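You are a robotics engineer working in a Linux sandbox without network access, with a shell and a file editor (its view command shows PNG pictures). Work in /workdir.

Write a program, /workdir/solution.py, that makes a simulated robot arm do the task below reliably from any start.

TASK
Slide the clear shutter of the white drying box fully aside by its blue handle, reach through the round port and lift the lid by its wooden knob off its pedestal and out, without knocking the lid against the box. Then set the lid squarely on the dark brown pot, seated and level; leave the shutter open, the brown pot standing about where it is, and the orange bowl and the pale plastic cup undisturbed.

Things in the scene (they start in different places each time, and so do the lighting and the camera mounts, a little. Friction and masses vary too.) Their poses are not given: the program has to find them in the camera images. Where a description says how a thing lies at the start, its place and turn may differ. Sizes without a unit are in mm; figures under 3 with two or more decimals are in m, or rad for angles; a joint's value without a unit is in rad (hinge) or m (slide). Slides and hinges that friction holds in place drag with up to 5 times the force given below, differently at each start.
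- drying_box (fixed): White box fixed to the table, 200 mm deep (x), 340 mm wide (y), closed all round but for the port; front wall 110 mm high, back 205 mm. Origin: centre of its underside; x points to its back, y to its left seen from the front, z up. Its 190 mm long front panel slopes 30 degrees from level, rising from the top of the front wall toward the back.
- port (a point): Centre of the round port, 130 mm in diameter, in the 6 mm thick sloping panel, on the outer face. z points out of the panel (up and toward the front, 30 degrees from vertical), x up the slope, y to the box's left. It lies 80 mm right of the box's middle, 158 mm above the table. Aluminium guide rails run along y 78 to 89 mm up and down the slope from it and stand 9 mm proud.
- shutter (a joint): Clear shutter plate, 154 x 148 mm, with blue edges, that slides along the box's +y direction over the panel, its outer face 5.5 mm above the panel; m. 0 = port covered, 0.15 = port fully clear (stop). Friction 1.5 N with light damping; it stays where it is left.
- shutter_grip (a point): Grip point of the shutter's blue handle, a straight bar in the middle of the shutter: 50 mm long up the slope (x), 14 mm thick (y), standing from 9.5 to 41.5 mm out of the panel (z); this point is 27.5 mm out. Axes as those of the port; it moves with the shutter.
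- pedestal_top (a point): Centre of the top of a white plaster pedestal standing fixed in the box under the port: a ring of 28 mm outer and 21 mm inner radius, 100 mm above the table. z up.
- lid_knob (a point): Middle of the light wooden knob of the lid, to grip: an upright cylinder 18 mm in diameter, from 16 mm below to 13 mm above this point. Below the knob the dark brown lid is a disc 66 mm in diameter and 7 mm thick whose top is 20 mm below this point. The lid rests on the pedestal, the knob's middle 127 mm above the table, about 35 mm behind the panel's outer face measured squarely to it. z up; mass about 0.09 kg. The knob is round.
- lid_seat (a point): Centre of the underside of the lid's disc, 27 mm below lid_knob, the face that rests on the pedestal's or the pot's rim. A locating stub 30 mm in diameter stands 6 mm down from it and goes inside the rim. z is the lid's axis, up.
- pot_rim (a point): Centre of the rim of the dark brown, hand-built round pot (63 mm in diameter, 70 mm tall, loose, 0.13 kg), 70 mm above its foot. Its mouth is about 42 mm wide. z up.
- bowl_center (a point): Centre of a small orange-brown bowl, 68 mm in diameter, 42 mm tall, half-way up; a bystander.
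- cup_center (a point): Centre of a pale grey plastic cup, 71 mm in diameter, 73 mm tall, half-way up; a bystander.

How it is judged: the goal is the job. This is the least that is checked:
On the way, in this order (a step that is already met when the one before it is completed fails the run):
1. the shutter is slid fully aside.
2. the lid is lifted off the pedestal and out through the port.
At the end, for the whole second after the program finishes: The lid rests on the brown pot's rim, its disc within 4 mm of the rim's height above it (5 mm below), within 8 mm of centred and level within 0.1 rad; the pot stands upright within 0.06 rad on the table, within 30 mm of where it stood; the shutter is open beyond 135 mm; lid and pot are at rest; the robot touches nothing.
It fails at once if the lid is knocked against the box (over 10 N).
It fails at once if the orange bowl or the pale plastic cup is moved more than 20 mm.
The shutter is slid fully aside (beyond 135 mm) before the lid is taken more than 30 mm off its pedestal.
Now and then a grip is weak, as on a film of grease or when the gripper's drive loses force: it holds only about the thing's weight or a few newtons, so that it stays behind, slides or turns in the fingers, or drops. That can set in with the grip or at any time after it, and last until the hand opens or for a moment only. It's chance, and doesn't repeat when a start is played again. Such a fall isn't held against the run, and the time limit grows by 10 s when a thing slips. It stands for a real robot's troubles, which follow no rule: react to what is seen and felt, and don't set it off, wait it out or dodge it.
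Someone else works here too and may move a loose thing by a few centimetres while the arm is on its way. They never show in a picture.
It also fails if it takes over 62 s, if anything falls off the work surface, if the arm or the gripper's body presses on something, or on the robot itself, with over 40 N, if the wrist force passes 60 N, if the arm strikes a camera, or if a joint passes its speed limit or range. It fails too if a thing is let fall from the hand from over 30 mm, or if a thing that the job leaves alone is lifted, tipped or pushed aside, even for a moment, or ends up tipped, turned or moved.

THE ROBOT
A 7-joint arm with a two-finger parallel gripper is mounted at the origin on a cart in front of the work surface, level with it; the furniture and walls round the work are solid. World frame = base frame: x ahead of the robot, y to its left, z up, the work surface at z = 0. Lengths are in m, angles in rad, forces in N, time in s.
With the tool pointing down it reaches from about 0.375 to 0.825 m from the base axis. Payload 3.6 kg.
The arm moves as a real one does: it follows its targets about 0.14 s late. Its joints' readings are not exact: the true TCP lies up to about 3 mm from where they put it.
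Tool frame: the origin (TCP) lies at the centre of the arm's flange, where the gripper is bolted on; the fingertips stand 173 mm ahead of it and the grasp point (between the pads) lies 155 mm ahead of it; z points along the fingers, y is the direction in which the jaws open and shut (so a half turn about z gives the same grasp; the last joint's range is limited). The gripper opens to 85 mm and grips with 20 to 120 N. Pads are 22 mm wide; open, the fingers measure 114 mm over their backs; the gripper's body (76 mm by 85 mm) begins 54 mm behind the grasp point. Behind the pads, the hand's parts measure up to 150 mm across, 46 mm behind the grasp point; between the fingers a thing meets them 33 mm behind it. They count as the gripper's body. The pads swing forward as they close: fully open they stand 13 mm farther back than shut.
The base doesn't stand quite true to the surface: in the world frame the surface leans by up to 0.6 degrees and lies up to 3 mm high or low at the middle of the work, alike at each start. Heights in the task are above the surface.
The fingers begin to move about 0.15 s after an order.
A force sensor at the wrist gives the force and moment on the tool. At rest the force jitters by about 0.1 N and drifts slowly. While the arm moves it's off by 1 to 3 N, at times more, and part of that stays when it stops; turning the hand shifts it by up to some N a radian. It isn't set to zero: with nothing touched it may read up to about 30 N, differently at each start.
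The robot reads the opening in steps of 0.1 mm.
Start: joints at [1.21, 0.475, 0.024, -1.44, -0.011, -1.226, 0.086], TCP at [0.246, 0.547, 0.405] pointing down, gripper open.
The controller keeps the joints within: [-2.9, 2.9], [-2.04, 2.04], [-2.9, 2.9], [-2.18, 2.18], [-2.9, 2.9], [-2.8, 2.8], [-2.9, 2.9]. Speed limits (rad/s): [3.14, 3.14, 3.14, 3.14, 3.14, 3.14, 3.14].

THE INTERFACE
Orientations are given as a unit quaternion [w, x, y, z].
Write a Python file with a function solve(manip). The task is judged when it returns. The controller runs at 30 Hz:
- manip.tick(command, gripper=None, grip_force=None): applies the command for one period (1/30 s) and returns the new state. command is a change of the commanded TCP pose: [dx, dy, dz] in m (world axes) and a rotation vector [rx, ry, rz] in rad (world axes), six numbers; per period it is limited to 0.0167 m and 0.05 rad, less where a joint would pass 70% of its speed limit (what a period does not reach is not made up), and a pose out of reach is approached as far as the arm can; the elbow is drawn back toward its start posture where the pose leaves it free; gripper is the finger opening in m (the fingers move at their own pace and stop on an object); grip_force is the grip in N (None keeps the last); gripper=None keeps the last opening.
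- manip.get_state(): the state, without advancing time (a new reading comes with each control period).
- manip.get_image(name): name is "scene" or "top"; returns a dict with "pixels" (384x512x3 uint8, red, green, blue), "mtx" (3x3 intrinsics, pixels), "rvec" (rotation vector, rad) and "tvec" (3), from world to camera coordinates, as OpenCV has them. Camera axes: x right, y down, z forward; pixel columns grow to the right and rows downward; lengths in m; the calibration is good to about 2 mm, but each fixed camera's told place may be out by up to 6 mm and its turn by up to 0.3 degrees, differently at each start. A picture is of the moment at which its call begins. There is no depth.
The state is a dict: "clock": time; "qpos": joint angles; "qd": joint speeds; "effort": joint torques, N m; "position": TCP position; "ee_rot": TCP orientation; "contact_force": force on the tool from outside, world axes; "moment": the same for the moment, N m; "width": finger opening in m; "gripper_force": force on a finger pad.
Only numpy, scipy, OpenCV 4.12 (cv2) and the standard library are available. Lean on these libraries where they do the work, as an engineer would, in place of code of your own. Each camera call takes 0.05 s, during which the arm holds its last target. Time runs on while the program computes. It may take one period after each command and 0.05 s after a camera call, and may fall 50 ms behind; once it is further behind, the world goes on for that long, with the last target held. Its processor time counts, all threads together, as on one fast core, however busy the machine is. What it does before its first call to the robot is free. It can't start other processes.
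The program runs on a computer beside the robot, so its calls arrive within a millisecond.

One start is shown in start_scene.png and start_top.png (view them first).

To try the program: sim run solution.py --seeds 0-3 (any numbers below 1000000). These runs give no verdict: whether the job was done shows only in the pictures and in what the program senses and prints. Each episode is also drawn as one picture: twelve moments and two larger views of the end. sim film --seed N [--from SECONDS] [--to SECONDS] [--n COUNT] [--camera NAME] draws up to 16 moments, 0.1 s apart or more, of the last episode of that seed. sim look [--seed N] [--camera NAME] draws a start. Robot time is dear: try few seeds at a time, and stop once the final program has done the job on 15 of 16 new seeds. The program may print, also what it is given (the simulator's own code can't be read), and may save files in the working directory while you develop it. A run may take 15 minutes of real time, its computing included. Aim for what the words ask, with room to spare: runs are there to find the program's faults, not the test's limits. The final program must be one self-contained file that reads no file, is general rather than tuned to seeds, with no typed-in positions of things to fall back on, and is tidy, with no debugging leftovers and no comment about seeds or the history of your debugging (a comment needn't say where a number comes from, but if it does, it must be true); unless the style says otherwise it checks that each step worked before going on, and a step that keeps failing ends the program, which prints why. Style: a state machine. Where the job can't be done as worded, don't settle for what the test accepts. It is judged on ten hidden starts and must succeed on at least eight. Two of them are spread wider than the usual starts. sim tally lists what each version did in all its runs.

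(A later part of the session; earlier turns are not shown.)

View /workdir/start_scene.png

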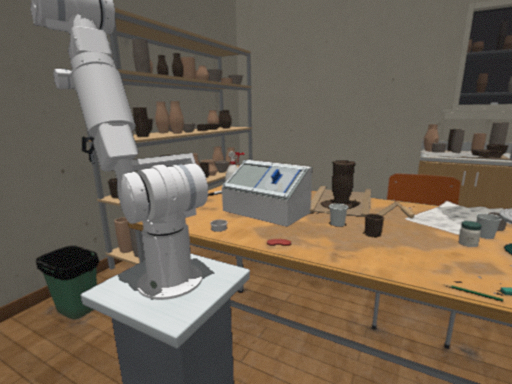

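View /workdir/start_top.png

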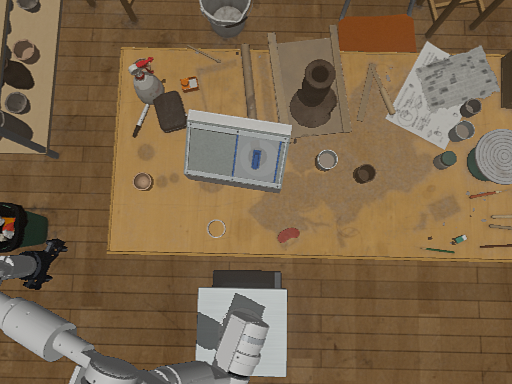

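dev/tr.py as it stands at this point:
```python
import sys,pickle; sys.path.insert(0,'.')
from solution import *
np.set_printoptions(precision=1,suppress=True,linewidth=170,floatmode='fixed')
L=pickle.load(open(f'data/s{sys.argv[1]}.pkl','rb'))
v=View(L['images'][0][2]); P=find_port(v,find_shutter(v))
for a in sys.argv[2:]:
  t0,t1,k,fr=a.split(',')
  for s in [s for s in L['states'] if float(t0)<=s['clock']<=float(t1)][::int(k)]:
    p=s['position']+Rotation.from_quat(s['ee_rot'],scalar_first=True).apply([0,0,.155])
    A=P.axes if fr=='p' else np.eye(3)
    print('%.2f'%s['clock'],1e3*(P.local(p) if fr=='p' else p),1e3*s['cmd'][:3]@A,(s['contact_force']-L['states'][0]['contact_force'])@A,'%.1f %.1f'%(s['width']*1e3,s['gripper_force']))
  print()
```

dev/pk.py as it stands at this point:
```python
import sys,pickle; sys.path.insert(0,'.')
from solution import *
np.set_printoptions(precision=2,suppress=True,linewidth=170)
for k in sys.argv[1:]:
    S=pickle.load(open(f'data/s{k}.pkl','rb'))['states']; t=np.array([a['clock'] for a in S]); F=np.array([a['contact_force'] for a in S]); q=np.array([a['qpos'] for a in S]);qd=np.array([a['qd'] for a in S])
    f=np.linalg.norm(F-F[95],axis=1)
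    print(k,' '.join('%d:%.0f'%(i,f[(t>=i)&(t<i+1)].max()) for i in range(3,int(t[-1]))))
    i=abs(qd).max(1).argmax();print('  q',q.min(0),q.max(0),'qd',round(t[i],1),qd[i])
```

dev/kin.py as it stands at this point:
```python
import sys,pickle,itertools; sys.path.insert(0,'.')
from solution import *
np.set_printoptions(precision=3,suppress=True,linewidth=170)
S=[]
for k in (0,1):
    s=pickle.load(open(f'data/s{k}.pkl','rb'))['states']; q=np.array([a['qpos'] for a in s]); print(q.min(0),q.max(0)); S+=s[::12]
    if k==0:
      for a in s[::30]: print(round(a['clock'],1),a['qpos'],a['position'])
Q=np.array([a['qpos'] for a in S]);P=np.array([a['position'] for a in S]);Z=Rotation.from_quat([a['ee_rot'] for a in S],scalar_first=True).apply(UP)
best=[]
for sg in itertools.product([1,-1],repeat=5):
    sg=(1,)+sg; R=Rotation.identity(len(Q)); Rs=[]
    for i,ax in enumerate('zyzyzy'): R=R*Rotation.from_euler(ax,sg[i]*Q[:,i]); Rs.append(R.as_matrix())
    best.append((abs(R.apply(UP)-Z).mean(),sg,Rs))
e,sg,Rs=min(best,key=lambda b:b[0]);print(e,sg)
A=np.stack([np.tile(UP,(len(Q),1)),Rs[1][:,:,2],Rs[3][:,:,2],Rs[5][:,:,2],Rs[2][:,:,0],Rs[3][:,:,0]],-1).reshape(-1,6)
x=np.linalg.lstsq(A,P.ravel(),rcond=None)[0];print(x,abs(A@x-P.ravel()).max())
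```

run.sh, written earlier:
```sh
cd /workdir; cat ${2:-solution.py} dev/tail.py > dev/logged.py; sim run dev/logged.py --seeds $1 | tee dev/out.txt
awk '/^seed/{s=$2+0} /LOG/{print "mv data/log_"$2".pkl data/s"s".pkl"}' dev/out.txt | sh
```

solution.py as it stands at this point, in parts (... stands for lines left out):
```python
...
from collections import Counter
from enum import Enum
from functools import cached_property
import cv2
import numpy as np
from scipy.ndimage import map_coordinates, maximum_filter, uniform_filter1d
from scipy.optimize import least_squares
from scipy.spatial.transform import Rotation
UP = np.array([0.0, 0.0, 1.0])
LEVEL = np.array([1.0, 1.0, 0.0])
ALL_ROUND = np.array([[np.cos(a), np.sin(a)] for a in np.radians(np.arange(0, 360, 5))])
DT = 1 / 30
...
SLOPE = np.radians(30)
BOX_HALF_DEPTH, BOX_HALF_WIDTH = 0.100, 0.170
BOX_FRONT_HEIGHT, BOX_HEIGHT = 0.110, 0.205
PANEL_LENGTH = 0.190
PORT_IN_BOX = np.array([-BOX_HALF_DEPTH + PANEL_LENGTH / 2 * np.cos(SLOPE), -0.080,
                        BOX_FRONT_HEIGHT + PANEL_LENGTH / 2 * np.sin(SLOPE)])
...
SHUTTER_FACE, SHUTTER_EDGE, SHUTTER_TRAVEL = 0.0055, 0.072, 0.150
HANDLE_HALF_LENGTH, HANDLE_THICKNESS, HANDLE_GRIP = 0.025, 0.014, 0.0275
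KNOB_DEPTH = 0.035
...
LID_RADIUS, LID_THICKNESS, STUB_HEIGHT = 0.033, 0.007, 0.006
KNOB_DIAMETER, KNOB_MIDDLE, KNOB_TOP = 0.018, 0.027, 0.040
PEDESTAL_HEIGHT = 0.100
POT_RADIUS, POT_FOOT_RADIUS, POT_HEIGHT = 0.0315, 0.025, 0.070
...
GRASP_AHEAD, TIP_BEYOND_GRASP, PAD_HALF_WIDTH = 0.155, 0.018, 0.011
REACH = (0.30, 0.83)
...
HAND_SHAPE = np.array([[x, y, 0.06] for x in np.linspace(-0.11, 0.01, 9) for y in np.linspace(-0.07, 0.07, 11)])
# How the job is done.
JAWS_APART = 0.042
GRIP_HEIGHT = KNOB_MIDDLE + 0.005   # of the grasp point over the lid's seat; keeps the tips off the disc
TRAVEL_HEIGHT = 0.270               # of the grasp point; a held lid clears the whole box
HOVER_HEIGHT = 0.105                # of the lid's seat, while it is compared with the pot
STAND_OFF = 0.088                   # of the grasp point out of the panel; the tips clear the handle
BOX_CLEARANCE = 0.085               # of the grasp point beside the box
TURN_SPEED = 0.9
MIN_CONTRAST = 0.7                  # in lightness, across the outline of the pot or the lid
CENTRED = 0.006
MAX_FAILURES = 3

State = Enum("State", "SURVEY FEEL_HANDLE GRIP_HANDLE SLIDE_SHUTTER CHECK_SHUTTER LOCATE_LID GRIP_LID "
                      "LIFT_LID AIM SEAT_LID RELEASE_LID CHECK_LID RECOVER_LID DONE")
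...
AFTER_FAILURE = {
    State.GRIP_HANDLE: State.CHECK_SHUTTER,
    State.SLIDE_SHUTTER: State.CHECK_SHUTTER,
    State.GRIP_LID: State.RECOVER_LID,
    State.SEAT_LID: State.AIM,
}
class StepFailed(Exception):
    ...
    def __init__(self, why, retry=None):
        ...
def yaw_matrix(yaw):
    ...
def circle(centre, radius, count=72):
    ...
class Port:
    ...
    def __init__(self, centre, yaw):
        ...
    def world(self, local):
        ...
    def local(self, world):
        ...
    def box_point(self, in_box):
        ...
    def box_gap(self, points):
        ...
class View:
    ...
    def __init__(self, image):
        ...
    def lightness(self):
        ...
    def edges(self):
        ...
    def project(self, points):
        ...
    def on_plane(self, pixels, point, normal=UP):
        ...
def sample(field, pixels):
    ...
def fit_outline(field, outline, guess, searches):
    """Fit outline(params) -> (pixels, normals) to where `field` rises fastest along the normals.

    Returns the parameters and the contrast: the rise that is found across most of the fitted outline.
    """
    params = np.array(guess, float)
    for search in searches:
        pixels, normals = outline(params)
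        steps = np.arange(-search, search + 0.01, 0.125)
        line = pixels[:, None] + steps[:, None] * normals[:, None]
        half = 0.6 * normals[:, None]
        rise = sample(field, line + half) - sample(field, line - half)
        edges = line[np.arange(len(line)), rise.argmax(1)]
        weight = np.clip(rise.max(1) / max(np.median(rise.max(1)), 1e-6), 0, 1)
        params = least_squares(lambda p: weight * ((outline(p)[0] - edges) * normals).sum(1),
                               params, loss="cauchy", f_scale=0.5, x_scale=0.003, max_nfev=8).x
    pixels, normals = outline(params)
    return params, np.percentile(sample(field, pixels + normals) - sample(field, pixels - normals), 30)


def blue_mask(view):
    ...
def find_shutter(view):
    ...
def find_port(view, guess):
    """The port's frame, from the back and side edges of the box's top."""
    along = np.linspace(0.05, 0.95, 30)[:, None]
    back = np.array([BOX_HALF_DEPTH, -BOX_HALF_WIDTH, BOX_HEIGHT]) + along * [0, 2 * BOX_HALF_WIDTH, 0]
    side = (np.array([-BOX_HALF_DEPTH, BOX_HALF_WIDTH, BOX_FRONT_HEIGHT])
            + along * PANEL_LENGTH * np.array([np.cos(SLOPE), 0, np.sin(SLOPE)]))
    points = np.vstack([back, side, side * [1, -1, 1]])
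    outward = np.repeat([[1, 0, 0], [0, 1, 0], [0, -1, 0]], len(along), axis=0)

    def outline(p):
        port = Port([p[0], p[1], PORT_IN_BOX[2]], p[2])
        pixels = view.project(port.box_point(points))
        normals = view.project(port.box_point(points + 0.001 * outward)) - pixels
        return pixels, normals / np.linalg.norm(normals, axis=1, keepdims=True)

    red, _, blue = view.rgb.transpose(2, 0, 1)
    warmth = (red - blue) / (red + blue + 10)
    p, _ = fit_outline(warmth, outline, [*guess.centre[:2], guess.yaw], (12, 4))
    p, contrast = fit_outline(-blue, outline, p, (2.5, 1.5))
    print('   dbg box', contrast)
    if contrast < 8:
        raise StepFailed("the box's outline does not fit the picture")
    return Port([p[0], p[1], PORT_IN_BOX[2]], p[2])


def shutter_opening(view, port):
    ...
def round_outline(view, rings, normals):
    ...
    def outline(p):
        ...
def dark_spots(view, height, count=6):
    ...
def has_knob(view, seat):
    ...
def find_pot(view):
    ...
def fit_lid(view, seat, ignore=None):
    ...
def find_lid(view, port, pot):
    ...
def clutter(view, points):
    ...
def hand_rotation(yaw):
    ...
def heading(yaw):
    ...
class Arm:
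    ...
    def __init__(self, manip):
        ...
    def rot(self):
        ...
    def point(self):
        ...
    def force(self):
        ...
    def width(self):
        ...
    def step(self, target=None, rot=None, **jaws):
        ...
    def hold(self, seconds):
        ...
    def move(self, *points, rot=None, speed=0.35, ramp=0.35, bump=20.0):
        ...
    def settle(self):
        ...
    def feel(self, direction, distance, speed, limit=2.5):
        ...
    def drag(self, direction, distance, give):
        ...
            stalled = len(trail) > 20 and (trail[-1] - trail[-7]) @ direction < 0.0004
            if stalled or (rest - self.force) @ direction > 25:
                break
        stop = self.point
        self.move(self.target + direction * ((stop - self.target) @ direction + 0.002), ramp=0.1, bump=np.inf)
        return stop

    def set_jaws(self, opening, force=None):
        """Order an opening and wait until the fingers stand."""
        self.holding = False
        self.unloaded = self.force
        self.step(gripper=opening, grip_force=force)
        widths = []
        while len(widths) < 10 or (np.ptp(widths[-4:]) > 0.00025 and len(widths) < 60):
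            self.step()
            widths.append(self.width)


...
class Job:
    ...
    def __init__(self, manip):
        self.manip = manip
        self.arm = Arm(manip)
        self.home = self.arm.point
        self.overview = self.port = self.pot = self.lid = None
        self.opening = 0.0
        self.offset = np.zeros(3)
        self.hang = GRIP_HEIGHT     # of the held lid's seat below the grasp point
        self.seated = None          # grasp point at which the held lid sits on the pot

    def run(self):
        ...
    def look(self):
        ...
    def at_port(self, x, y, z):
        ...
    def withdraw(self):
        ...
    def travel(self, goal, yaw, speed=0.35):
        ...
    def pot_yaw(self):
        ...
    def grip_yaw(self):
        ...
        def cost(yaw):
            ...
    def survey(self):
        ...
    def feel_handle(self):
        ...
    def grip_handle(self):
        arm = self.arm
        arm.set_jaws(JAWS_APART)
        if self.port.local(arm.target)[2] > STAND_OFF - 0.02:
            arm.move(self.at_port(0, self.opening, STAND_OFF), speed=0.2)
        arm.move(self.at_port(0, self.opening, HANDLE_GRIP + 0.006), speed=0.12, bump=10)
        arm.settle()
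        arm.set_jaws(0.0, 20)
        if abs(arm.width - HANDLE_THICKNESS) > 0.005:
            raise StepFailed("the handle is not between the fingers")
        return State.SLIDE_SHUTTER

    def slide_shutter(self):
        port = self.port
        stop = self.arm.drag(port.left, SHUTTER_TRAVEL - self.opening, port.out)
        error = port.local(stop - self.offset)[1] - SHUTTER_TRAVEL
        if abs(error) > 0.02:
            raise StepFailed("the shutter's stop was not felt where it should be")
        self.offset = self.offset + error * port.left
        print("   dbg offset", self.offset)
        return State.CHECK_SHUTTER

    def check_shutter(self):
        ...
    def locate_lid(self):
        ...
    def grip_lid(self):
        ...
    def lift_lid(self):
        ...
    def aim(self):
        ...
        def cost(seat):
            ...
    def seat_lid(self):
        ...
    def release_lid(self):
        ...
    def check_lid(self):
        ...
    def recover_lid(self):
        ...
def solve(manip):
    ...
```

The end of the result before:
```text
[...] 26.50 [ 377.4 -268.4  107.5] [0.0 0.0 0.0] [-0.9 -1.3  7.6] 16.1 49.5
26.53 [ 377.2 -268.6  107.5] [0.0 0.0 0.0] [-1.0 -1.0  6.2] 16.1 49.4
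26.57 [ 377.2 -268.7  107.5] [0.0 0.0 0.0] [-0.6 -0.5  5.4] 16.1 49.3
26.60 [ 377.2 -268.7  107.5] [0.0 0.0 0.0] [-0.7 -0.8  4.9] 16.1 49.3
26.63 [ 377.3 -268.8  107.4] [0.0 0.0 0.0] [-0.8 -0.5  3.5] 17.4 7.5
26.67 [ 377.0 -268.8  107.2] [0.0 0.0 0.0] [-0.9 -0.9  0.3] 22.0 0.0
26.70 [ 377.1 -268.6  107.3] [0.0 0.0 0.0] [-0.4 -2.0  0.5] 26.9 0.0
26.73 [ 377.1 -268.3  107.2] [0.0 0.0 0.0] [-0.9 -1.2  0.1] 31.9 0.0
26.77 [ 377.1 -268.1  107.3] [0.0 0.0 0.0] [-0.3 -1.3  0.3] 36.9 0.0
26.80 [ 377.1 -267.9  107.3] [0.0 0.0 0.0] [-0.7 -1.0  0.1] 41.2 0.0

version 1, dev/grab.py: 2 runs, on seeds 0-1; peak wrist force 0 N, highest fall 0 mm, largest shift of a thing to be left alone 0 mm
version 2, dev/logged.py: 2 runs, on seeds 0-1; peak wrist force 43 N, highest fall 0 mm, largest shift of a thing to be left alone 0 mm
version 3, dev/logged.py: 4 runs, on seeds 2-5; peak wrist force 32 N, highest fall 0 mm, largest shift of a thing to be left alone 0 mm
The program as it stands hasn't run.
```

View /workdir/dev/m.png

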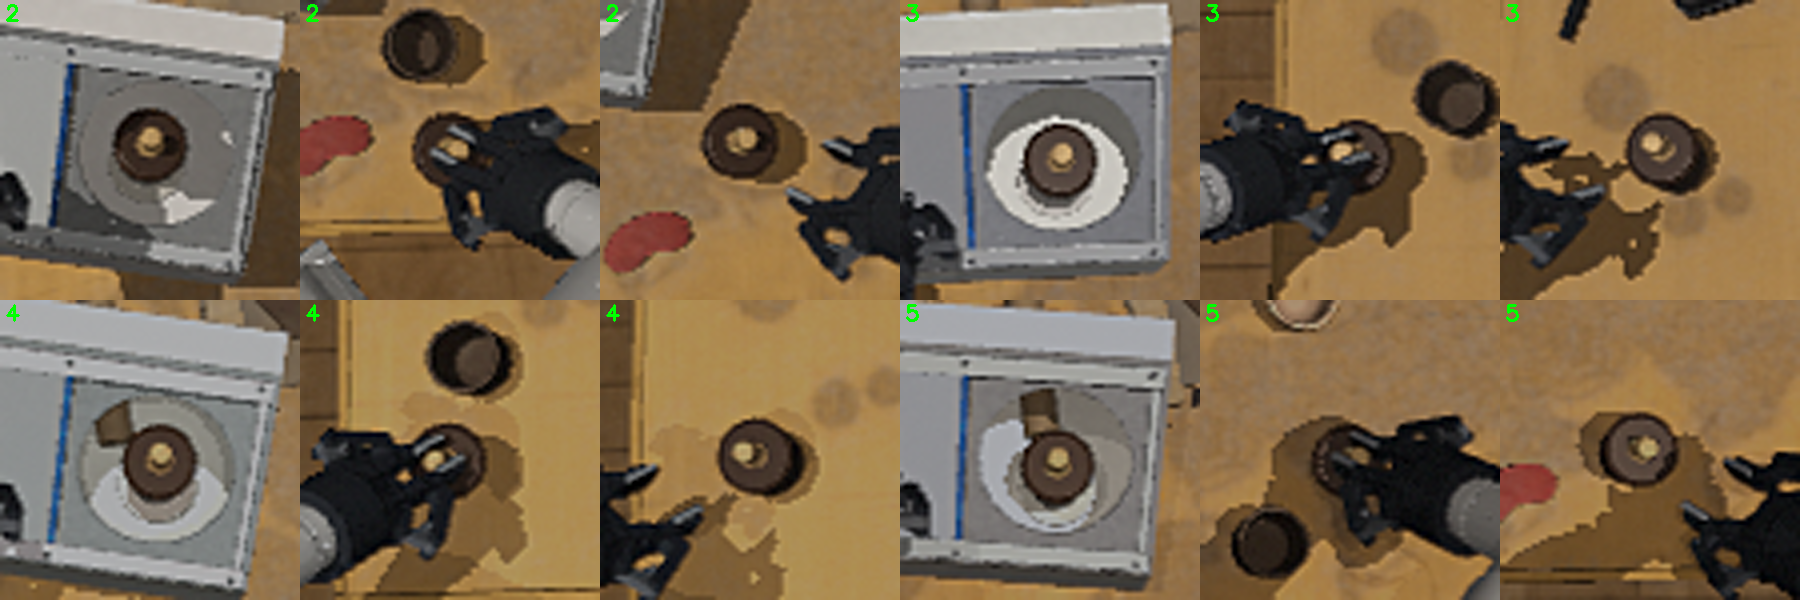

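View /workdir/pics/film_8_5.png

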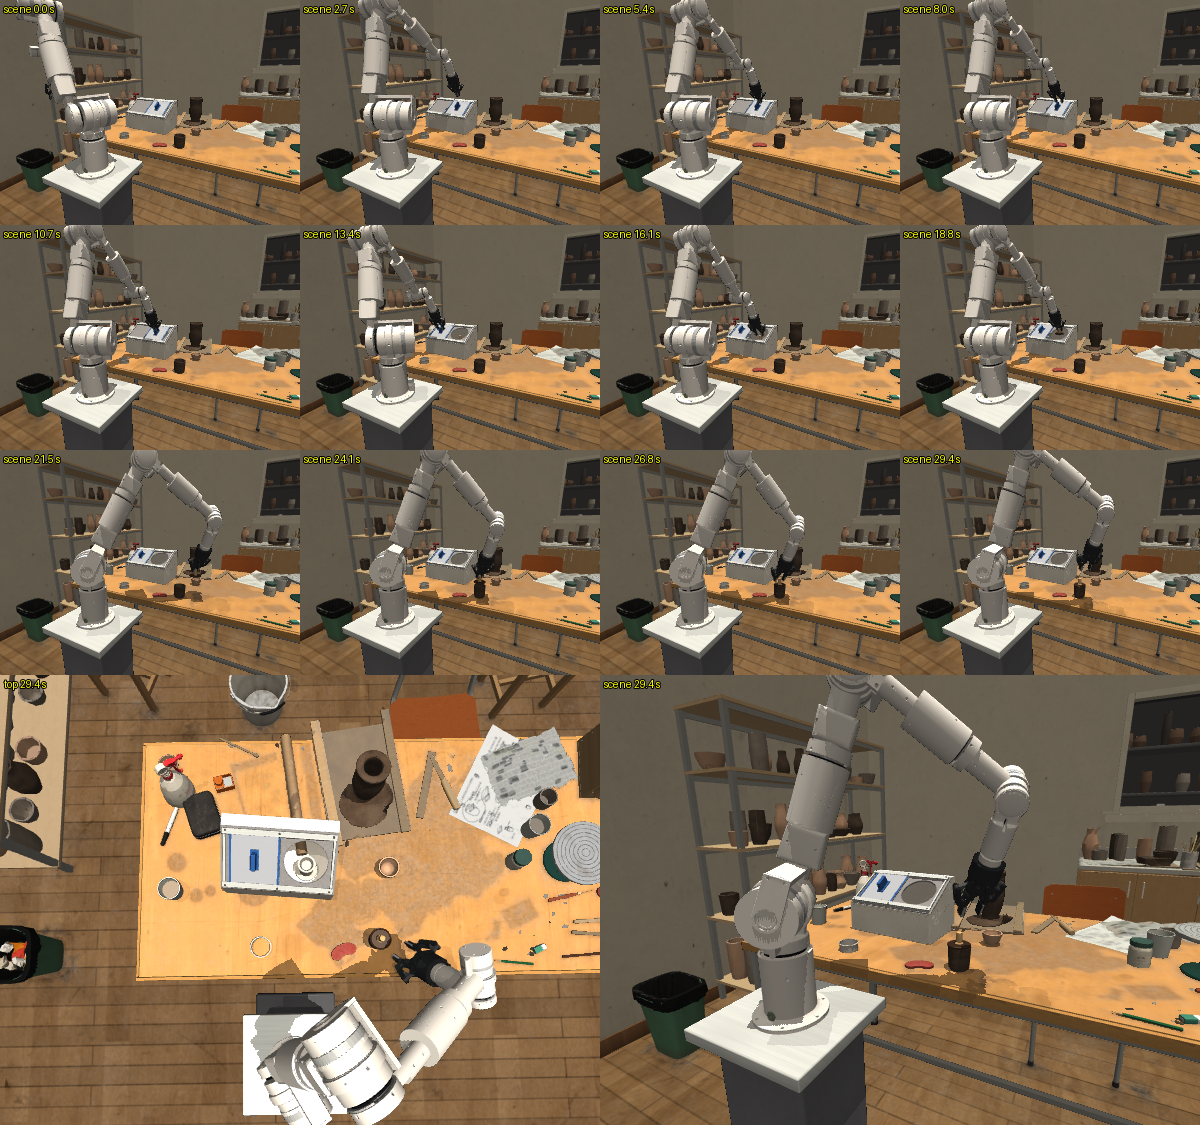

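```bash
cd /workdir; python3 dev/tr.py 5 19,22.6,3,w; sim film --seed 5 --from 18.8 --to 27.5 --n 4 --camera scene
python3 - <<'E'
s=open('solution.py').read()
a=s.index('    def drag('); b=s.index('    def set_jaws')
s=s[:a]+'''    def drag(self, direction, distance, give, rest):
        """Drag what is held about `distance` to its stop and let go; returns where it stopped.

        The hand yields along `give` to any wrist force beyond the unloaded reading `rest`.
        """
        trail, loads, speed = [self.point @ direction], [0.0], 0.0
        while (left := trail[0] + distance - self.target @ direction) > -0.03:
            speed = min(speed + 0.004, np.clip(3 * left, 0.025, 0.11))
            ease = np.clip(0.000012 * (self.force - rest) @ give, -0.0003, 0.0003)
            self.step(self.target + direction * speed * DT + give * ease)
            trail.append(self.point @ direction)
            loads.append((rest - self.force) @ direction)
            if loads[-1] > 25:
                break
            if len(trail) > 25:
                pressing = trail[-1] - trail[-3] < 0.0003 and loads[-1] - loads[-6] > 4
                if pressing or trail[-1] - trail[-7] < 0.0004:
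                    break
        stop = self.point
        self.step(gripper=JAWS_APART)
        self.hold(0.1)
        self.move(self.target + direction * ((stop - self.target) @ direction), ramp=0.15, bump=np.inf)
        return stop

'''+s[b:]
s=s.replace("        self.unloaded = self.force\n","")
s=s.replace("        arm.set_jaws(0.0, 20)","        self.unloaded = arm.force\n        arm.set_jaws(0.0, 20)")
s=s.replace("SHUTTER_TRAVEL - self.opening, port.out)","SHUTTER_TRAVEL - self.opening, port.out, self.unloaded)")
s=s.replace("        self.hang = GRIP_HEIGHT  ","        self.unloaded = None        # wrist force just before the handle is gripped\n        self.hang = GRIP_HEIGHT  ")
s=s.replace("TURN_SPEED = 0.9","TURN_SPEED = 0.75")
open('solution.py','w').write(s)
E
sh dev/run.sh 6-11 | grep -v -E "dbg (box|knob)|dbg [0-9.]+ (SURVEY|FEEL|GRIP_H|SLIDE|CHECK_S|LOCATE|RELEASE|CHECK_L)|LOG"
```

```text
   dbg box 38.903465
19.02 [602.4 -45.3 213.0] [0.0 0.0 3.9] [ 0.0  0.4 -0.8] 16.2 48.7
19.12 [602.3 -45.4 224.8] [0.0 0.0 3.9] [ 0.1 -0.4 -1.3] 16.2 48.7
19.22 [602.3 -45.6 236.5] [0.0 0.0 3.9] [ 0.7 -0.6 -0.6] 16.2 48.7
19.32 [602.4 -45.6 248.2] [0.0 0.0 2.9] [ 0.1 -1.0 -0.6] 16.2 48.7
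19.42 [602.4 -45.7 258.4] [0.0 0.0 1.8] [ 0.1 -0.9  0.3] 16.2 48.7
19.52 [602.2 -46.3 265.8] [0.0 0.0 0.7] [ 0.3 -0.4 -0.9] 16.2 48.7
19.62 [602.1 -46.3 270.0] [-0.4 -0.9 -0.0] [ 0.1  0.1 -0.3] 16.2 48.7
19.72 [601.9 -45.9 271.4] [-1.8 -3.6  0.0] [ 0.1  0.7 -1.1] 16.2 48.8
19.82 [601.0 -51.1 273.8] [-3.1 -6.4 -0.0] [ 1.4  0.7 -0.2] 16.2 48.8
19.92 [594.7 -63.1 274.0] [-4.3 -9.1 -0.0] [ 1.3 -0.0 -0.9] 16.2 48.8
20.02 [584.3 -82.3 273.8] [ -4.7 -10.0  -0.0] [ 0.6 -0.5 -0.1] 16.2 48.7
20.12 [ 571.0 -107.1  273.7] [ -4.6 -10.0  -0.0] [-1.0 -1.5 -0.2] 16.2 48.8
20.22 [ 556.1 -132.9  272.8] [ -4.5 -10.0   0.0] [ 0.2 -0.8 -0.7] 16.2 48.8
20.32 [ 540.1 -158.3  270.8] [ -4.4 -10.0   0.0] [ 0.1 -0.7 -1.3] 16.2 48.8
20.42 [ 525.9 -184.0  273.1] [ -4.3 -10.0   0.0] [ 0.0 -0.7 -1.4] 16.2 48.8
20.52 [ 511.9 -209.5  273.9] [ -4.3 -10.0   0.0] [ 0.4  0.5 -0.4] 16.2 48.8
20.62 [ 497.1 -235.9  273.8] [-4.2 -9.9  0.0] [-0.3 -0.5 -1.1] 17.6 8.5
20.72 [ 483.0 -261.4  273.8] [-3.9 -9.5 -0.4] [-0.7 -2.4 -1.4] 16.1 48.7
20.82 [ 469.1 -286.8  273.2] [-2.6 -7.2 -3.1] [-1.3 -2.4 -2.1] 16.1 48.7
20.92 [ 455.7 -310.7  268.2] [-1.2 -4.8 -5.8] [-0.3 -1.7  0.8] 16.1 48.7
21.02 [ 445.0 -330.3  255.9] [ 0.2 -2.4 -8.4] [-1.6 -2.5  1.7] 16.1 48.8
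21.12 [ 441.0 -337.6  236.0] [ 0.9 -1.1 -9.8] [-0.5 -0.6  0.0] 16.1 48.8
21.22 [ 441.7 -340.9  211.5] [ 0.8 -0.9 -8.0] [ 0.4 -2.2  0.5] 16.1 48.8
21.32 [ 443.0 -339.8  185.2] [ 0.5 -0.6 -5.4] [ 2.0  0.1 -0.2] 16.1 48.8
21.42 [ 443.1 -339.6  164.3] [ 0.3 -0.3 -2.7] [-0.2 -1.0 -0.8] 16.1 48.8
21.52 [ 442.7 -339.8  150.9] [0.0 0.0 0.0] [-0.4 -1.7 -1.4] 16.1 48.8
21.62 [ 442.6 -338.3  144.2] [0.0 0.0 0.0] [-1.0 -1.4 -0.7] 16.1 48.7
21.72 [ 443.2 -336.4  142.0] [0.0 0.0 0.0] [-0.8 -1.4 -0.7] 16.1 48.7
21.82 [ 443.8 -335.0  141.0] [0.0 0.0 0.0] [-0.4 -1.3 -0.6] 16.1 48.7
21.92 [ 444.4 -333.6  140.4] [0.0 0.0 0.0] [-0.6 -1.3 -0.6] 16.1 48.7
22.02 [ 445.0 -332.4  140.0] [0.0 0.0 0.0] [-0.4 -1.6 -0.5] 16.1 48.7
22.12 [ 445.7 -331.1  139.7] [0.0 0.0 0.0] [-0.4 -1.0 -0.8] 16.1 48.7
22.22 [ 445.0 -331.9  139.3] [0.0 0.0 0.0] [-0.4 -1.4 -0.6] 16.1 48.7
22.32 [ 444.4 -332.6  139.0] [0.0 0.0 0.0] [-0.7 -1.0 -0.6] 16.1 48.7
22.42 [ 443.9 -333.0  138.8] [0.0 0.0 0.0] [-0.4 -1.4 -0.5] 16.1 48.7
22.57 [ 443.6 -333.4  138.4] [-0.0  0.0  0.0] [-0.6 -1.4 -0.7] 16.1 48.7

picture: /workdir/pics/part_0_5.png
seed 6: ran (30.37 s, 0.05 s of it while the program computed)
  peaks (forces smoothed over 0.04 s; joint_speed as a share of its limit): {'wrist_N': 27.92, 'joint_speed': 0.58}
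  printed:
       dbg pot [0.5431 0.369 ] 3.931944
       dbg port [ 0.5866 -0.0844  0.1575] -0.0474496593020086 0.0010356160790001706
       dbg offset [-0.0015  0.0009  0.0007]
       dbg opening 0.15139923609506323
       dbg lid [ 0.604  -0.0852  0.1002] [0.009  0.0028] 2.3612099
       dbg 14.7 GRIP_LID 0.041985 0
       dbg 18.7 LIFT_LID 0.0162 49
       dbg 20.3 AIM 0.0162 49
       dbg pot [0.5432 0.369 ] 4.0310764
       dbg lid [0.4497 0.3786 0.1058] [-0.0031  0.0004] 3.1819146
       dbg 23.4 SEAT_LID 0.0162 49
       dbg touch [0.0008 0.     0.0028]
       dbg lid [0.5432 0.369  0.07  ] [ 0.0013 -0.0015] 4.528375
    29.0 s: the shutter is open and the lid is on the pot.
seed 7: ran (30.08 s)
  peaks (forces smoothed over 0.04 s; joint_speed as a share of its limit): {'wrist_N': 18.5, 'joint_speed': 0.6}
  printed:
       dbg pot [ 0.6074 -0.3132] 3.926447
       dbg port [ 0.5874 -0.0361  0.1575] -0.10989702194090552 0.007042923837842899
       dbg offset [-0.0016 -0.0016  0.0009]
       dbg opening 0.1511139685214415
       dbg lid [ 0.6048 -0.0381  0.1002] [-0.0035  0.0089] 2.123131
       dbg 14.1 GRIP_LID 0.041985 0
       dbg 18.1 LIFT_LID 0.0162 49
       dbg 19.6 AIM 0.0162 49
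       dbg pot [ 0.6066 -0.3124] 3.736884
       dbg lid [ 0.613  -0.408   0.1068] [0.0011 0.0005] 1.6008332
       dbg 22.8 SEAT_LID 0.0162 49
       dbg touch [0.001  0.0007 0.0001]
       dbg lid [ 0.6066 -0.3124  0.07  ] [0.0009 0.0008] 3.6578252
    28.7 s: the shutter is open and the lid is on the pot.
seed 8: ran (30.25 s)
  peaks (forces smoothed over 0.04 s; joint_speed as a share of its limit): {'wrist_N': 16.85, 'joint_speed': 0.64}
  printed:
       dbg pot [0.4972 0.4385] 5.1582937
       dbg port [ 0.5857 -0.0355  0.1575] 0.11427004682099194 0.00514299677464107
       dbg offset [0.0001 0.0009 0.0008]
       dbg opening 0.1509657922628284
       dbg lid [ 0.6031 -0.0335  0.1002] [ 0.0064 -0.001 ] 2.045213
       dbg 14.5 GRIP_LID 0.041985 0
       dbg 18.4 LIFT_LID 0.016335 49
       dbg 20.0 AIM 0.016335 49
       dbg pot [0.4971 0.4386] 5.2674603
       dbg lid [0.413  0.3965 0.1062] [-0.0012 -0.    ] 2.8574
       dbg 23.1 SEAT_LID 0.016335 49
       dbg touch [0.0008 0.     0.0027]
       dbg lid [0.4971 0.4386 0.07  ] [ 0.0008 -0.0001] 2.741626
    28.9 s: the shutter is open and the lid is on the pot.
seed 9: ran (30.96 s, 0.06 s of it while the program computed)
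  peaks (forces smoothed over 0.04 s; joint_speed as a share of its limit): {'wrist_N': 16.69, 'joint_speed': 0.62}
  printed:
    0.0 s, SURVEY: the box's outline does not fit the picture
       dbg pot [0.4553 0.3286] 5.154686
       dbg port [ 0.6251 -0.0856  0.1575] 0.10656095929456962 -0.0010691456962180212
       dbg offset [-0.0072 -0.0051  0.0006]
       dbg opening 0.14924235545492792
       dbg lid [ 0.6425 -0.0837  0.1002] [0.0027 0.0078] 2.4969888
       dbg 14.6 GRIP_LID 0.041985 0
       dbg 18.6 LIFT_LID 0.016335 49
       dbg 20.1 AIM 0.016335 49
       dbg pot [0.4554 0.3286] 5.149578
       dbg lid [0.388  0.3947 0.1067] [-0.0006 -0.0015] 3.7415137
       dbg 23.8 SEAT_LID 0.016335 49
       dbg touch [ 0.0008 -0.      0.0022]
       dbg lid [0.4554 0.3286 0.07  ] [ 0.0009 -0.002 ] 5.5755324
    29.6 s: the shutter is open and the lid is on the pot.
seed 10: ran (30.48 s)
  peaks (forces smoothed over 0.04 s; joint_speed as a share of its limit): {'wrist_N': 14.11, 'joint_speed': 0.69}
  printed:
       dbg pot [ 0.5392 -0.3854] 3.2364395
       dbg port [ 0.4951 -0.0157  0.1575] -0.14472639700863252 0.015117881599898166
       dbg offset [ 0.0003 -0.0031  0.0013]
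       dbg opening 0.15107747596816234
       dbg lid [ 0.5124 -0.0183  0.1002] [-0.0007 -0.0066] 2.3074508
       dbg 14.3 GRIP_LID 0.041985 0
       dbg 18.4 LIFT_LID 0.0162 49
       dbg 19.9 AIM 0.0162 49
       dbg resync [-0.0019 -0.0069 -0.0014]
       dbg pot [ 0.5393 -0.3854] 3.2236338
       dbg lid [ 0.4711 -0.4519  0.1061] [0.0004 0.0005] 3.2203143
       dbg 24.0 SEAT_LID 0.0162 49
       dbg touch [ 0.0001  0.     -0.0006]
       dbg lid [ 0.5393 -0.3854  0.07  ] [-0.0011  0.0018] 3.2943501
    29.1 s: the shutter is open and the lid is on the pot.
seed 11: ran (30.22 s)
  peaks (forces smoothed over 0.04 s; joint_speed as a share of its limit): {'wrist_N': 21.62, 'joint_speed': 0.68}
  printed:
    0.0 s, SURVEY: the box's outline does not fit the picture
    0.0 s, SURVEY: the box's outline does not fit the picture
       dbg pot [ 0.3975 -0.3184] 2.976558
       dbg port [ 0.542  -0.0674  0.1575] -0.18808458749411525 0.01785653536389655
       dbg offset [0.008  0.0003 0.0009]
       dbg opening 0.15121563531403154
       dbg lid [ 0.5592 -0.0707  0.1002] [-0.0059  0.0106] 3.6416168
       dbg 14.3 GRIP_LID 0.041985 0
       dbg 18.3 LIFT_LID 0.0162 49
       dbg 19.8 AIM 0.0162 49
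       dbg pot [ 0.3975 -0.3183] 2.9556906
       dbg lid [ 0.4256 -0.4075  0.1053] [ 0.0007 -0.    ] 3.7176495
       dbg 22.9 SEAT_LID 0.0162 49
       dbg touch [0.0016 0.0017 0.0003]
       dbg lid [ 0.3975 -0.3183  0.07  ] [0.001  0.0027] 3.542405
    28.9 s: the shutter is open and the lid is on the pot.
seed 6 drawn, picture: /workdir/pics/film_14_6.png
seed 7 drawn, picture: /workdir/pics/film_14_7.png
seed 8 drawn, picture: /workdir/pics/film_14_8.png
seed 9 drawn, picture: /workdir/pics/film_14_9.png
seed 10 drawn, picture: /workdir/pics/film_14_10.png
seed 11 drawn, picture: /workdir/pics/film_14_11.png
6 run
```

```bash
cd /workdir; grep "dbg box" dev/out.txt; python3 dev/pk.py 6 10 11; cat > dev/t2.py <<'E'
import sys,pickle; sys.path.insert(0,'.')
import solution; from solution import *
np.set_printoptions(precision=4,suppress=True)
o=solution.fit_outline; rec=[]
def f(field,outline,g,s):
    p,c=o(field,outline,g,s); print(np.array(g),p,c); rec.append(outline(p)[0]); return p,c
solution.fit_outline=f
ims=[]
for k in (9,11):
    v=View(pickle.load(open(f'data/s{k}.pkl','rb'))['images'][0][2]); s=find_shutter(v); rec.clear()
    try: find_port(v,s)
    except StepFailed: pass
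    u=np.round(v.project(s.box_point([0,0,.16]))).astype(int)-[70,50]
    im=cv2.resize(v.rgb[u[1]:u[1]+100,u[0]:u[0]+140,::-1].astype(np.uint8),None,fx=6,fy=6,interpolation=0)
    for r,c in zip(rec,[(0,0,255),(0,255,0)]):
        for p in r: cv2.circle(im,tuple(((p-u+.5)*6).astype(int).tolist()),1,c,-1)
    ims.append(im)
cv2.imwrite('dev/m.png',np.hstack(ims))
E
python3 dev/t2.py; python3 dev/tr.py 5 20.5,20.75,1,w; python3 dev/tr.py 10 13.5,24,8,w
```

View /workdir/dev/m.png

```text
       dbg box 38.364864
       dbg box 44.47844
       dbg box 54.71064
       dbg box 6.3960123
       dbg box 27.833202
       dbg box 47.310776
       dbg box 5.371248
       dbg box 5.428554
       dbg box 33.114475
6 3:1 4:1 5:15 6:1 7:5 8:1 9:1 10:30 11:24 12:10 13:16 14:1 15:3 16:1 17:1 18:10 19:2 20:3 21:3 22:3 23:3 24:3 25:2 26:2 27:6 28:4
  q [ 0.02  0.14 -0.5  -2.   -0.46 -1.23 -0.27] [ 1.26  0.81  0.03 -1.41  0.27 -0.23  2.01] qd 21.0 [ 1.23  0.   -0.47 -0.19 -0.88 -0.04  1.82]
10 3:1 4:1 5:15 6:1 7:5 8:2 9:1 10:19 11:11 12:11 13:13 14:3 15:2 16:1 17:1 18:9 19:2 20:3 21:3 22:3 23:2 24:4 25:2 26:2 27:5 28:3
  q [-1.04  0.07 -0.98 -2.17 -0.25 -1.28 -1.93] [ 1.36  0.73  0.25 -1.3   0.69 -0.11  0.65] qd 20.6 [-1.5   0.07  0.45  0.31  1.06 -0.51 -2.16]
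11 3:2 4:1 5:1 6:17 7:5 8:1 9:1 10:25 11:11 12:9 13:10 14:3 15:2 16:2 17:1 18:9 19:1 20:2 21:4 22:3 23:3 24:2 25:3 26:2 27:8
  q [-1.08  0.11 -0.66 -2.08 -0.17 -1.23 -1.99] [ 1.22  0.62  0.15 -1.44  0.61 -0.15  0.66] qd 20.4 [-1.23 -0.05  0.36  0.12  1.03 -0.38 -2.12]
[ 0.6317 -0.0869  0.1047] [ 0.6255 -0.087   0.107 ] 0.25876266
[ 0.6255 -0.087   0.107 ] [ 0.6245 -0.0813  0.1057] 6.3960123
   dbg box 6.3960123
[ 0.5521 -0.052  -0.192 ] [ 0.5426 -0.0673 -0.187 ] 0.3107727
[ 0.5426 -0.0673 -0.187 ] [ 0.5434 -0.0602 -0.1896] 5.371248
   dbg box 5.371248
   dbg box 38.903465
20.52 [ 511.9 -209.5  273.9] [ -4.3 -10.0   0.0] [ 0.4  0.5 -0.4] 16.2 48.8
20.55 [ 507.1 -218.1  273.9] [-4.2 -9.9 -0.0] [-0.5  0.2  0.1] 16.5 39.6
20.58 [ 502.1 -227.0  273.8] [-4.2 -9.9  0.0] [ 0.2 -0.2 -0.1] 17.4 11.9
20.62 [ 497.1 -235.9  273.8] [-4.2 -9.9  0.0] [-0.3 -0.5 -1.1] 17.6 8.5
20.65 [ 492.4 -244.5  273.8] [-4.2 -9.9 -0.0] [-0.4 -2.1 -1.3] 17.7 7.5
20.68 [ 487.7 -253.0  273.8] [-4.1 -9.9  0.0] [-0.8 -1.8 -1.0] 17.7 6.3
20.72 [ 483.0 -261.4  273.8] [-3.9 -9.5 -0.4] [-0.7 -2.4 -1.4] 16.1 48.7
20.75 [ 478.3 -270.0  273.8] [-3.5 -8.7 -1.3] [-0.4 -1.7 -1.9] 16.1 48.7

   dbg box 47.310776
13.52 [500.9 132.8 190.9] [0.0 0.0 0.0] [1.8 0.7 0.5] 42.0 0.0
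13.78 [500.4 132.2 191.3] [-0.3  0.0  0.5] [1.7 0.8 0.0] 42.0 0.0
14.05 [494.8 131.7 199.7] [-2.4  0.3  4.1] [ 1.4  0.9 -1.0] 42.0 0.0
14.32 [477.2 135.3 226.0] [-0.6  0.1  1.0] [1.6 1.5 0.7] 42.0 0.0
14.68 [473.9 134.6 237.2] [-0.6 -4.4  0.1] [2.0 2.1 0.0] 42.0 0.0
14.95 [468.8  94.2 238.7] [-1.2 -8.1  0.3] [ 2.1  1.6 -0.4] 42.0 0.0
15.22 [460.1  29.7 240.6] [ 0.2 -6.1 -1.7] [0.6 1.2 0.7] 42.0 0.0
15.48 [464.4 -15.8 224.2] [ 3.3 -0.6 -5.7] [1.5 0.6 0.7] 42.0 0.0
15.75 [483.7 -29.0 189.7] [ 0.4 -0.1 -0.6] [1.9 0.2 0.0] 42.0 0.0
16.02 [489.1 -27.3 178.9] [ 0.7 -0.1 -1.3] [1.9 0.5 0.6] 42.0 0.0
16.28 [495.4 -22.4 166.7] [ 1.1 -0.2 -2.0] [2.1 0.6 0.2] 42.0 0.0
16.55 [504.0 -25.8 150.8] [ 1.0 -0.1 -1.8] [1.9 1.0 0.4] 42.0 0.0
16.82 [510.9 -28.2 138.0] [ 0.2 -0.0 -0.4] [ 1.9  1.3 -0.0] 42.0 0.0
17.08 [512.4 -30.9 135.1] [0.0 0.0 0.0] [ 1.6  0.7 -0.1] 42.0 0.0
17.35 [512.5 -29.4 134.9] [0.0 0.0 0.0] [1.8 0.7 0.1] 42.0 0.0
17.62 [512.6 -28.1 134.9] [0.0 0.0 0.0] [ 1.6  0.5 -0.4] 42.0 0.0
17.88 [512.6 -27.8 134.9] [0.0 0.0 0.0] [ 1.4  0.8 -0.1] 42.0 0.0
18.15 [512.6 -27.8 134.9] [0.0 0.0 0.0] [ 1.7  0.6 -0.3] 31.2 0.0
18.42 [512.8 -27.7 135.1] [-0.0  0.0 -0.0] [1.2 0.7 2.7] 16.2 48.9
18.68 [512.0 -26.9 137.0] [-0.4  0.3  2.7] [ 1.8  0.9 -2.1] 16.2 48.7
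18.95 [508.3 -24.8 160.3] [-1.2  0.8  3.5] [ 1.9  0.5 -0.6] 16.2 48.7
19.22 [500.6 -17.7 189.0] [-0.1  0.0  3.9] [ 1.2  0.1 -1.6] 16.2 48.7
19.48 [499.2 -14.7 219.9] [0.0 0.0 3.9] [1.8 0.6 0.0] 16.2 48.8
19.75 [499.2 -14.7 250.8] [0.0 0.0 2.5] [ 1.7  1.3 -1.3] 16.2 48.8
20.02 [499.2 -17.5 269.4] [-0.1 -1.0  0.0] [ 1.3  0.1 -0.8] 16.2 48.7
20.28 [498.2 -34.6 271.3] [-0.6 -9.2  0.0] [ 2.8  2.6 -1.0] 16.2 48.8
20.55 [493.8 -95.9 270.8] [ -0.6 -11.2   0.0] [ 1.4 -0.0 -0.3] 16.2 48.7
20.82 [ 489.0 -172.3  273.1] [ -0.4 -11.2   0.0] [ 1.6  0.0 -1.6] 16.2 48.8
21.08 [ 484.0 -252.3  273.4] [ -0.2 -11.1   0.0] [1.4 1.2 0.7] 16.2 48.8
21.35 [ 479.6 -331.5  273.7] [ -0.1 -11.1   0.0] [0.9 1.0 0.2] 16.2 48.8
21.62 [ 475.4 -410.0  271.1] [ 0.3 -6.3 -4.7] [ 0.7  1.3 -0.5] 16.2 48.8
21.88 [ 469.1 -450.8  228.9] [  0.8  -1.0 -10.0] [-0.4 -0.4  0.0] 16.2 48.8
22.15 [ 470.6 -455.0  164.6] [ 0.2 -0.2 -2.7] [ 0.9  0.1 -1.7] 16.2 48.8
22.42 [ 472.6 -450.7  142.3] [0.0 0.0 0.0] [ 0.8  0.6 -1.0] 16.2 48.8
22.68 [ 474.6 -447.1  138.6] [0.0 0.0 0.0] [ 0.5  0.4 -1.0] 16.2 48.8
22.95 [ 475.1 -446.2  138.1] [0.0 0.0 0.0] [ 0.4  0.6 -0.5] 16.2 48.8
23.22 [ 473.7 -448.0  139.5] [0.0 0.0 0.0] [ 0.5  0.5 -1.0] 16.2 48.8
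23.48 [ 473.4 -448.5  139.7] [-0.1 -0.7 -0.1] [ 0.9  0.6 -1.0] 16.2 48.8
23.75 [ 471.9 -452.9  140.9] [-0.0 -0.2 -0.0] [ 1.0  0.6 -0.5] 16.2 48.8
```

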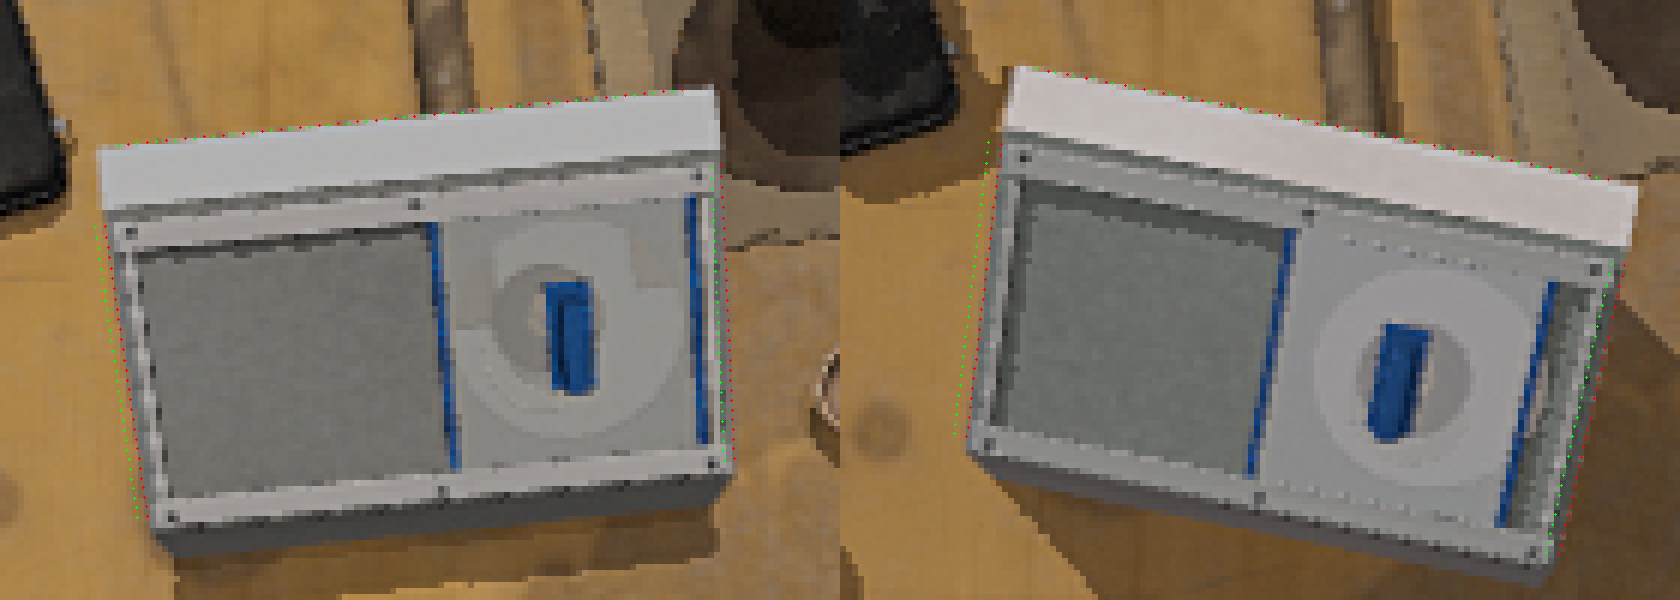

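```bash
cd /workdir; python3 - <<'E'
s=open('solution.py').read()
s=s.replace('''        return pixels, normals / np.linalg.norm(normals, axis=1, keepdims=True)
''','''        normals /= np.linalg.norm(normals, axis=1, keepdims=True)
        return pixels + p[3] * normals, normals  # p[3] is how far colour bleeds over an edge
''')
s=s.replace('''    p, _ = fit_outline(warmth, outline, [*guess.centre[:2], guess.yaw], (12, 4))
    p, contrast = fit_outline(-blue, outline, p, (2.5, 1.5))
''','''    p, contrast = fit_outline(warmth, outline, [*guess.centre[:2], guess.yaw, 0.0], (12, 5, 2))
''').replace("contrast < 8","contrast < 0.04").replace("x_scale=0.003, max_nfev=8","x_scale=\"jac\", max_nfev=10").replace("'   dbg box', contrast","'   dbg box', p, contrast")
open('solution.py','w').write(s)
E
cat > dev/t3.py <<'E'
import sys,pickle,glob; sys.path.insert(0,'.')
from solution import *
np.set_printoptions(precision=4,suppress=True)
for f in sorted(glob.glob('data/s*.pkl'),key=lambda f:int(f[6:-4])):
    v=View(pickle.load(open(f,'rb'))['images'][0][2]); print(f,end=''); p=find_port(v,find_shutter(v))
E
python3 dev/t3.py
cat > dev/kin.py <<'E'
import sys,pickle; sys.path.insert(0,'.')
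from solution import *
np.set_printoptions(precision=3,suppress=True,linewidth=170)
S=sum([pickle.load(open(f'data/s{k}.pkl','rb'))['states'][::15] for k in range(12)],[])
for a in pickle.load(open('data/s10.pkl','rb'))['states'][30:620:20]: print(round(a['clock'],1),a['qpos'])
Q=np.array([a['qpos'] for a in S]);P=np.array([a['position'] for a in S])
def chain(Q):
    R=Rotation.identity(len(Q)); Rs=[]
    for i,(ax,sg) in enumerate(zip('zyzyzyz',(1,1,1,-1,1,-1,1))): R=R*Rotation.from_euler(ax,sg*Q[:,i]); Rs.append(R.as_matrix())
    return np.concatenate(Rs[:6],2),R
A,R=chain(Q); x=np.linalg.lstsq(A.reshape(-1,18),P.ravel(),rcond=1e-6)[0];print(x,abs(A@x-P).max())
T=R[0].inv()*Rotation.from_quat(S[0]['ee_rot'],scalar_first=True)
for yaw in(-.25,0,.25):
  for px in(.52,.50,.48,.46,.44):
    port=Port([px,-.03,.1575],yaw);H=hand_rotation(yaw);p=port.world([0,0,.0335])-H.apply(UP)*.155
    def f(q):
        A,R=chain(q[None]);return np.r_[A[0]@x-p,.3*(R[0]*T*H.inv()).as_rotvec(),.001*q[2]]
    l=np.array([2.9,2.04,2.9,2.17,2.9,2.8,2.9]);r=least_squares(f,[.4,.3,-.4,-2,0,-.3,0],bounds=(-l,l));print(yaw,px,r.x,abs(r.fun[:6]).max().round(4))
E
python3 dev/kin.py
```

```text
data/s0.pkl   dbg box [ 0.5721 -0.0634 -0.197  -5.9423] 0.038308576
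1.1 [ 1.197  0.203 -0.223 -1.821 -0.102 -0.974  0.335]
1.8 [ 1.04   0.07  -0.469 -2.044 -0.245 -0.712  0.501]
2.4 [ 0.778  0.152 -0.622 -2.059 -0.158 -0.467  0.448]
3.1 [ 0.774  0.161 -0.626 -2.059 -0.153 -0.455  0.447]
3.8 [ 0.748  0.185 -0.608 -2.059 -0.125 -0.429  0.418]
4.4 [ 0.615  0.272 -0.522 -2.064 -0.037 -0.334  0.326]
5.1 [ 0.6    0.284 -0.508 -2.065 -0.027 -0.32   0.316]
5.8 [ 0.584  0.296 -0.495 -2.065 -0.017 -0.307  0.306]
6.4 [ 0.627  0.271 -0.525 -2.068 -0.038 -0.334  0.33 ]
7.1 [ 0.655  0.268 -0.548 -2.098 -0.044 -0.31   0.346]
7.8 [ 0.652  0.267 -0.547 -2.093 -0.041 -0.314  0.341]
8.4 [ 0.662  0.268 -0.556 -2.101 -0.04  -0.304  0.346]
9.1 [ 0.797  0.291 -0.668 -2.171  0.043 -0.239  0.302]
9.8 [ 0.797  0.291 -0.669 -2.171  0.044 -0.239  0.301]
10.4 [ 0.788  0.291 -0.67  -2.172  0.044 -0.239  0.298]
11.1 [ 0.876  0.321 -0.714 -2.159  0.038 -0.245  0.361]
11.8 [ 1.07   0.411 -0.782 -2.096  0.049 -0.29   0.507]
12.4 [ 1.143  0.457 -0.798 -2.053  0.062 -0.321  0.57 ]
13.1 [ 1.169  0.478 -0.806 -2.034  0.063 -0.338  0.597]
13.8 [ 1.161  0.464 -0.798 -2.041  0.066 -0.328  0.583]
14.5 [ 1.36   0.395 -0.949 -2.031  0.012 -0.444  0.654]
15.2 [ 1.233  0.259 -0.983 -2.121 -0.031 -0.397  0.492]
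15.8 [ 0.656  0.292 -0.618 -2.159  0.172 -0.228  0.102]
16.5 [ 0.526  0.351 -0.487 -2.162  0.228 -0.158  0.037]
17.2 [ 0.444  0.385 -0.415 -2.161  0.248 -0.116  0.011]
17.9 [ 0.45   0.385 -0.415 -2.161  0.248 -0.116  0.011]
18.5 [ 0.45   0.385 -0.415 -2.161  0.248 -0.115  0.011]
19.2 [ 0.655  0.314 -0.604 -2.121  0.179 -0.252  0.104]
19.9 [ 0.862  0.218 -0.787 -2.02   0.048 -0.456  0.234]
20.5 [ 0.48   0.154 -0.625 -1.976  0.252 -0.532 -0.266]
[-0.     0.035  0.248  0.     0.035  0.244 -0.    -0.03   0.244 -0.    -0.03   0.198 -0.    -0.028  0.198  0.    -0.028  0.143] 1.1102230246251565e-15
-0.25 0.52 [ 0.599  0.29  -0.513 -2.17  -0.217 -0.234  0.588] 0.0
-0.25 0.5 [ 0.76   0.314 -0.682 -2.17  -0.003 -0.236  0.404] 0.0
-0.25 0.48 [ 0.907  0.347 -0.845 -2.169  0.233 -0.252  0.196] 0.0
-0.25 0.46 [ 1.034  0.391 -1.003 -2.17   0.483 -0.285 -0.032] 0.0
-0.25 0.44 [ 1.139  0.468 -1.177 -2.169  0.785 -0.356 -0.319] 0.0
0 0.52 [ 0.251  0.205 -0.233 -2.166  0.118 -0.253 -0.071] 0.0
0 0.5 [ 0.412  0.209 -0.409 -2.17   0.257 -0.263 -0.198] 0.0
0 0.48 [ 0.594  0.226 -0.611 -2.17   0.422 -0.281 -0.346] 0.0
0 0.46 [ 0.782  0.262 -0.83  -2.169  0.62  -0.316 -0.524] 0.0
0 0.44 [ 0.952  0.334 -1.064 -2.17   0.872 -0.388 -0.758] 0.0
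0.25 0.52 [-0.087  0.179 -0.    -2.126  0.468 -0.375 -0.733] 0.0
0.25 0.5 [-0.07   0.148 -0.026 -2.164  0.494 -0.373 -0.765] 0.0
0.25 0.48 [ 0.096  0.146 -0.219 -2.17   0.579 -0.391 -0.853] 0.0
0.25 0.46 [ 0.312  0.16  -0.463 -2.17   0.68  -0.416 -0.95 ] 0.0
0.25 0.44 [ 0.553  0.195 -0.737 -2.17   0.808 -0.454 -1.064] 0.0
Traceback (most recent call last):
  File "/workdir/dev/t3.py", line 5, in <module>
    v=View(pickle.load(open(f,'rb'))['images'][0][2]); print(f,end=''); p=find_port(v,find_shutter(v))
                                                                          ~~~~~~~~~^^^^^^^^^^^^^^^^^^^
  File "/workdir/solution.py", line 208, in find_port
    raise StepFailed("the box's outline does not fit the picture")
solution.StepFailed: the box's outline does not fit the picture
```

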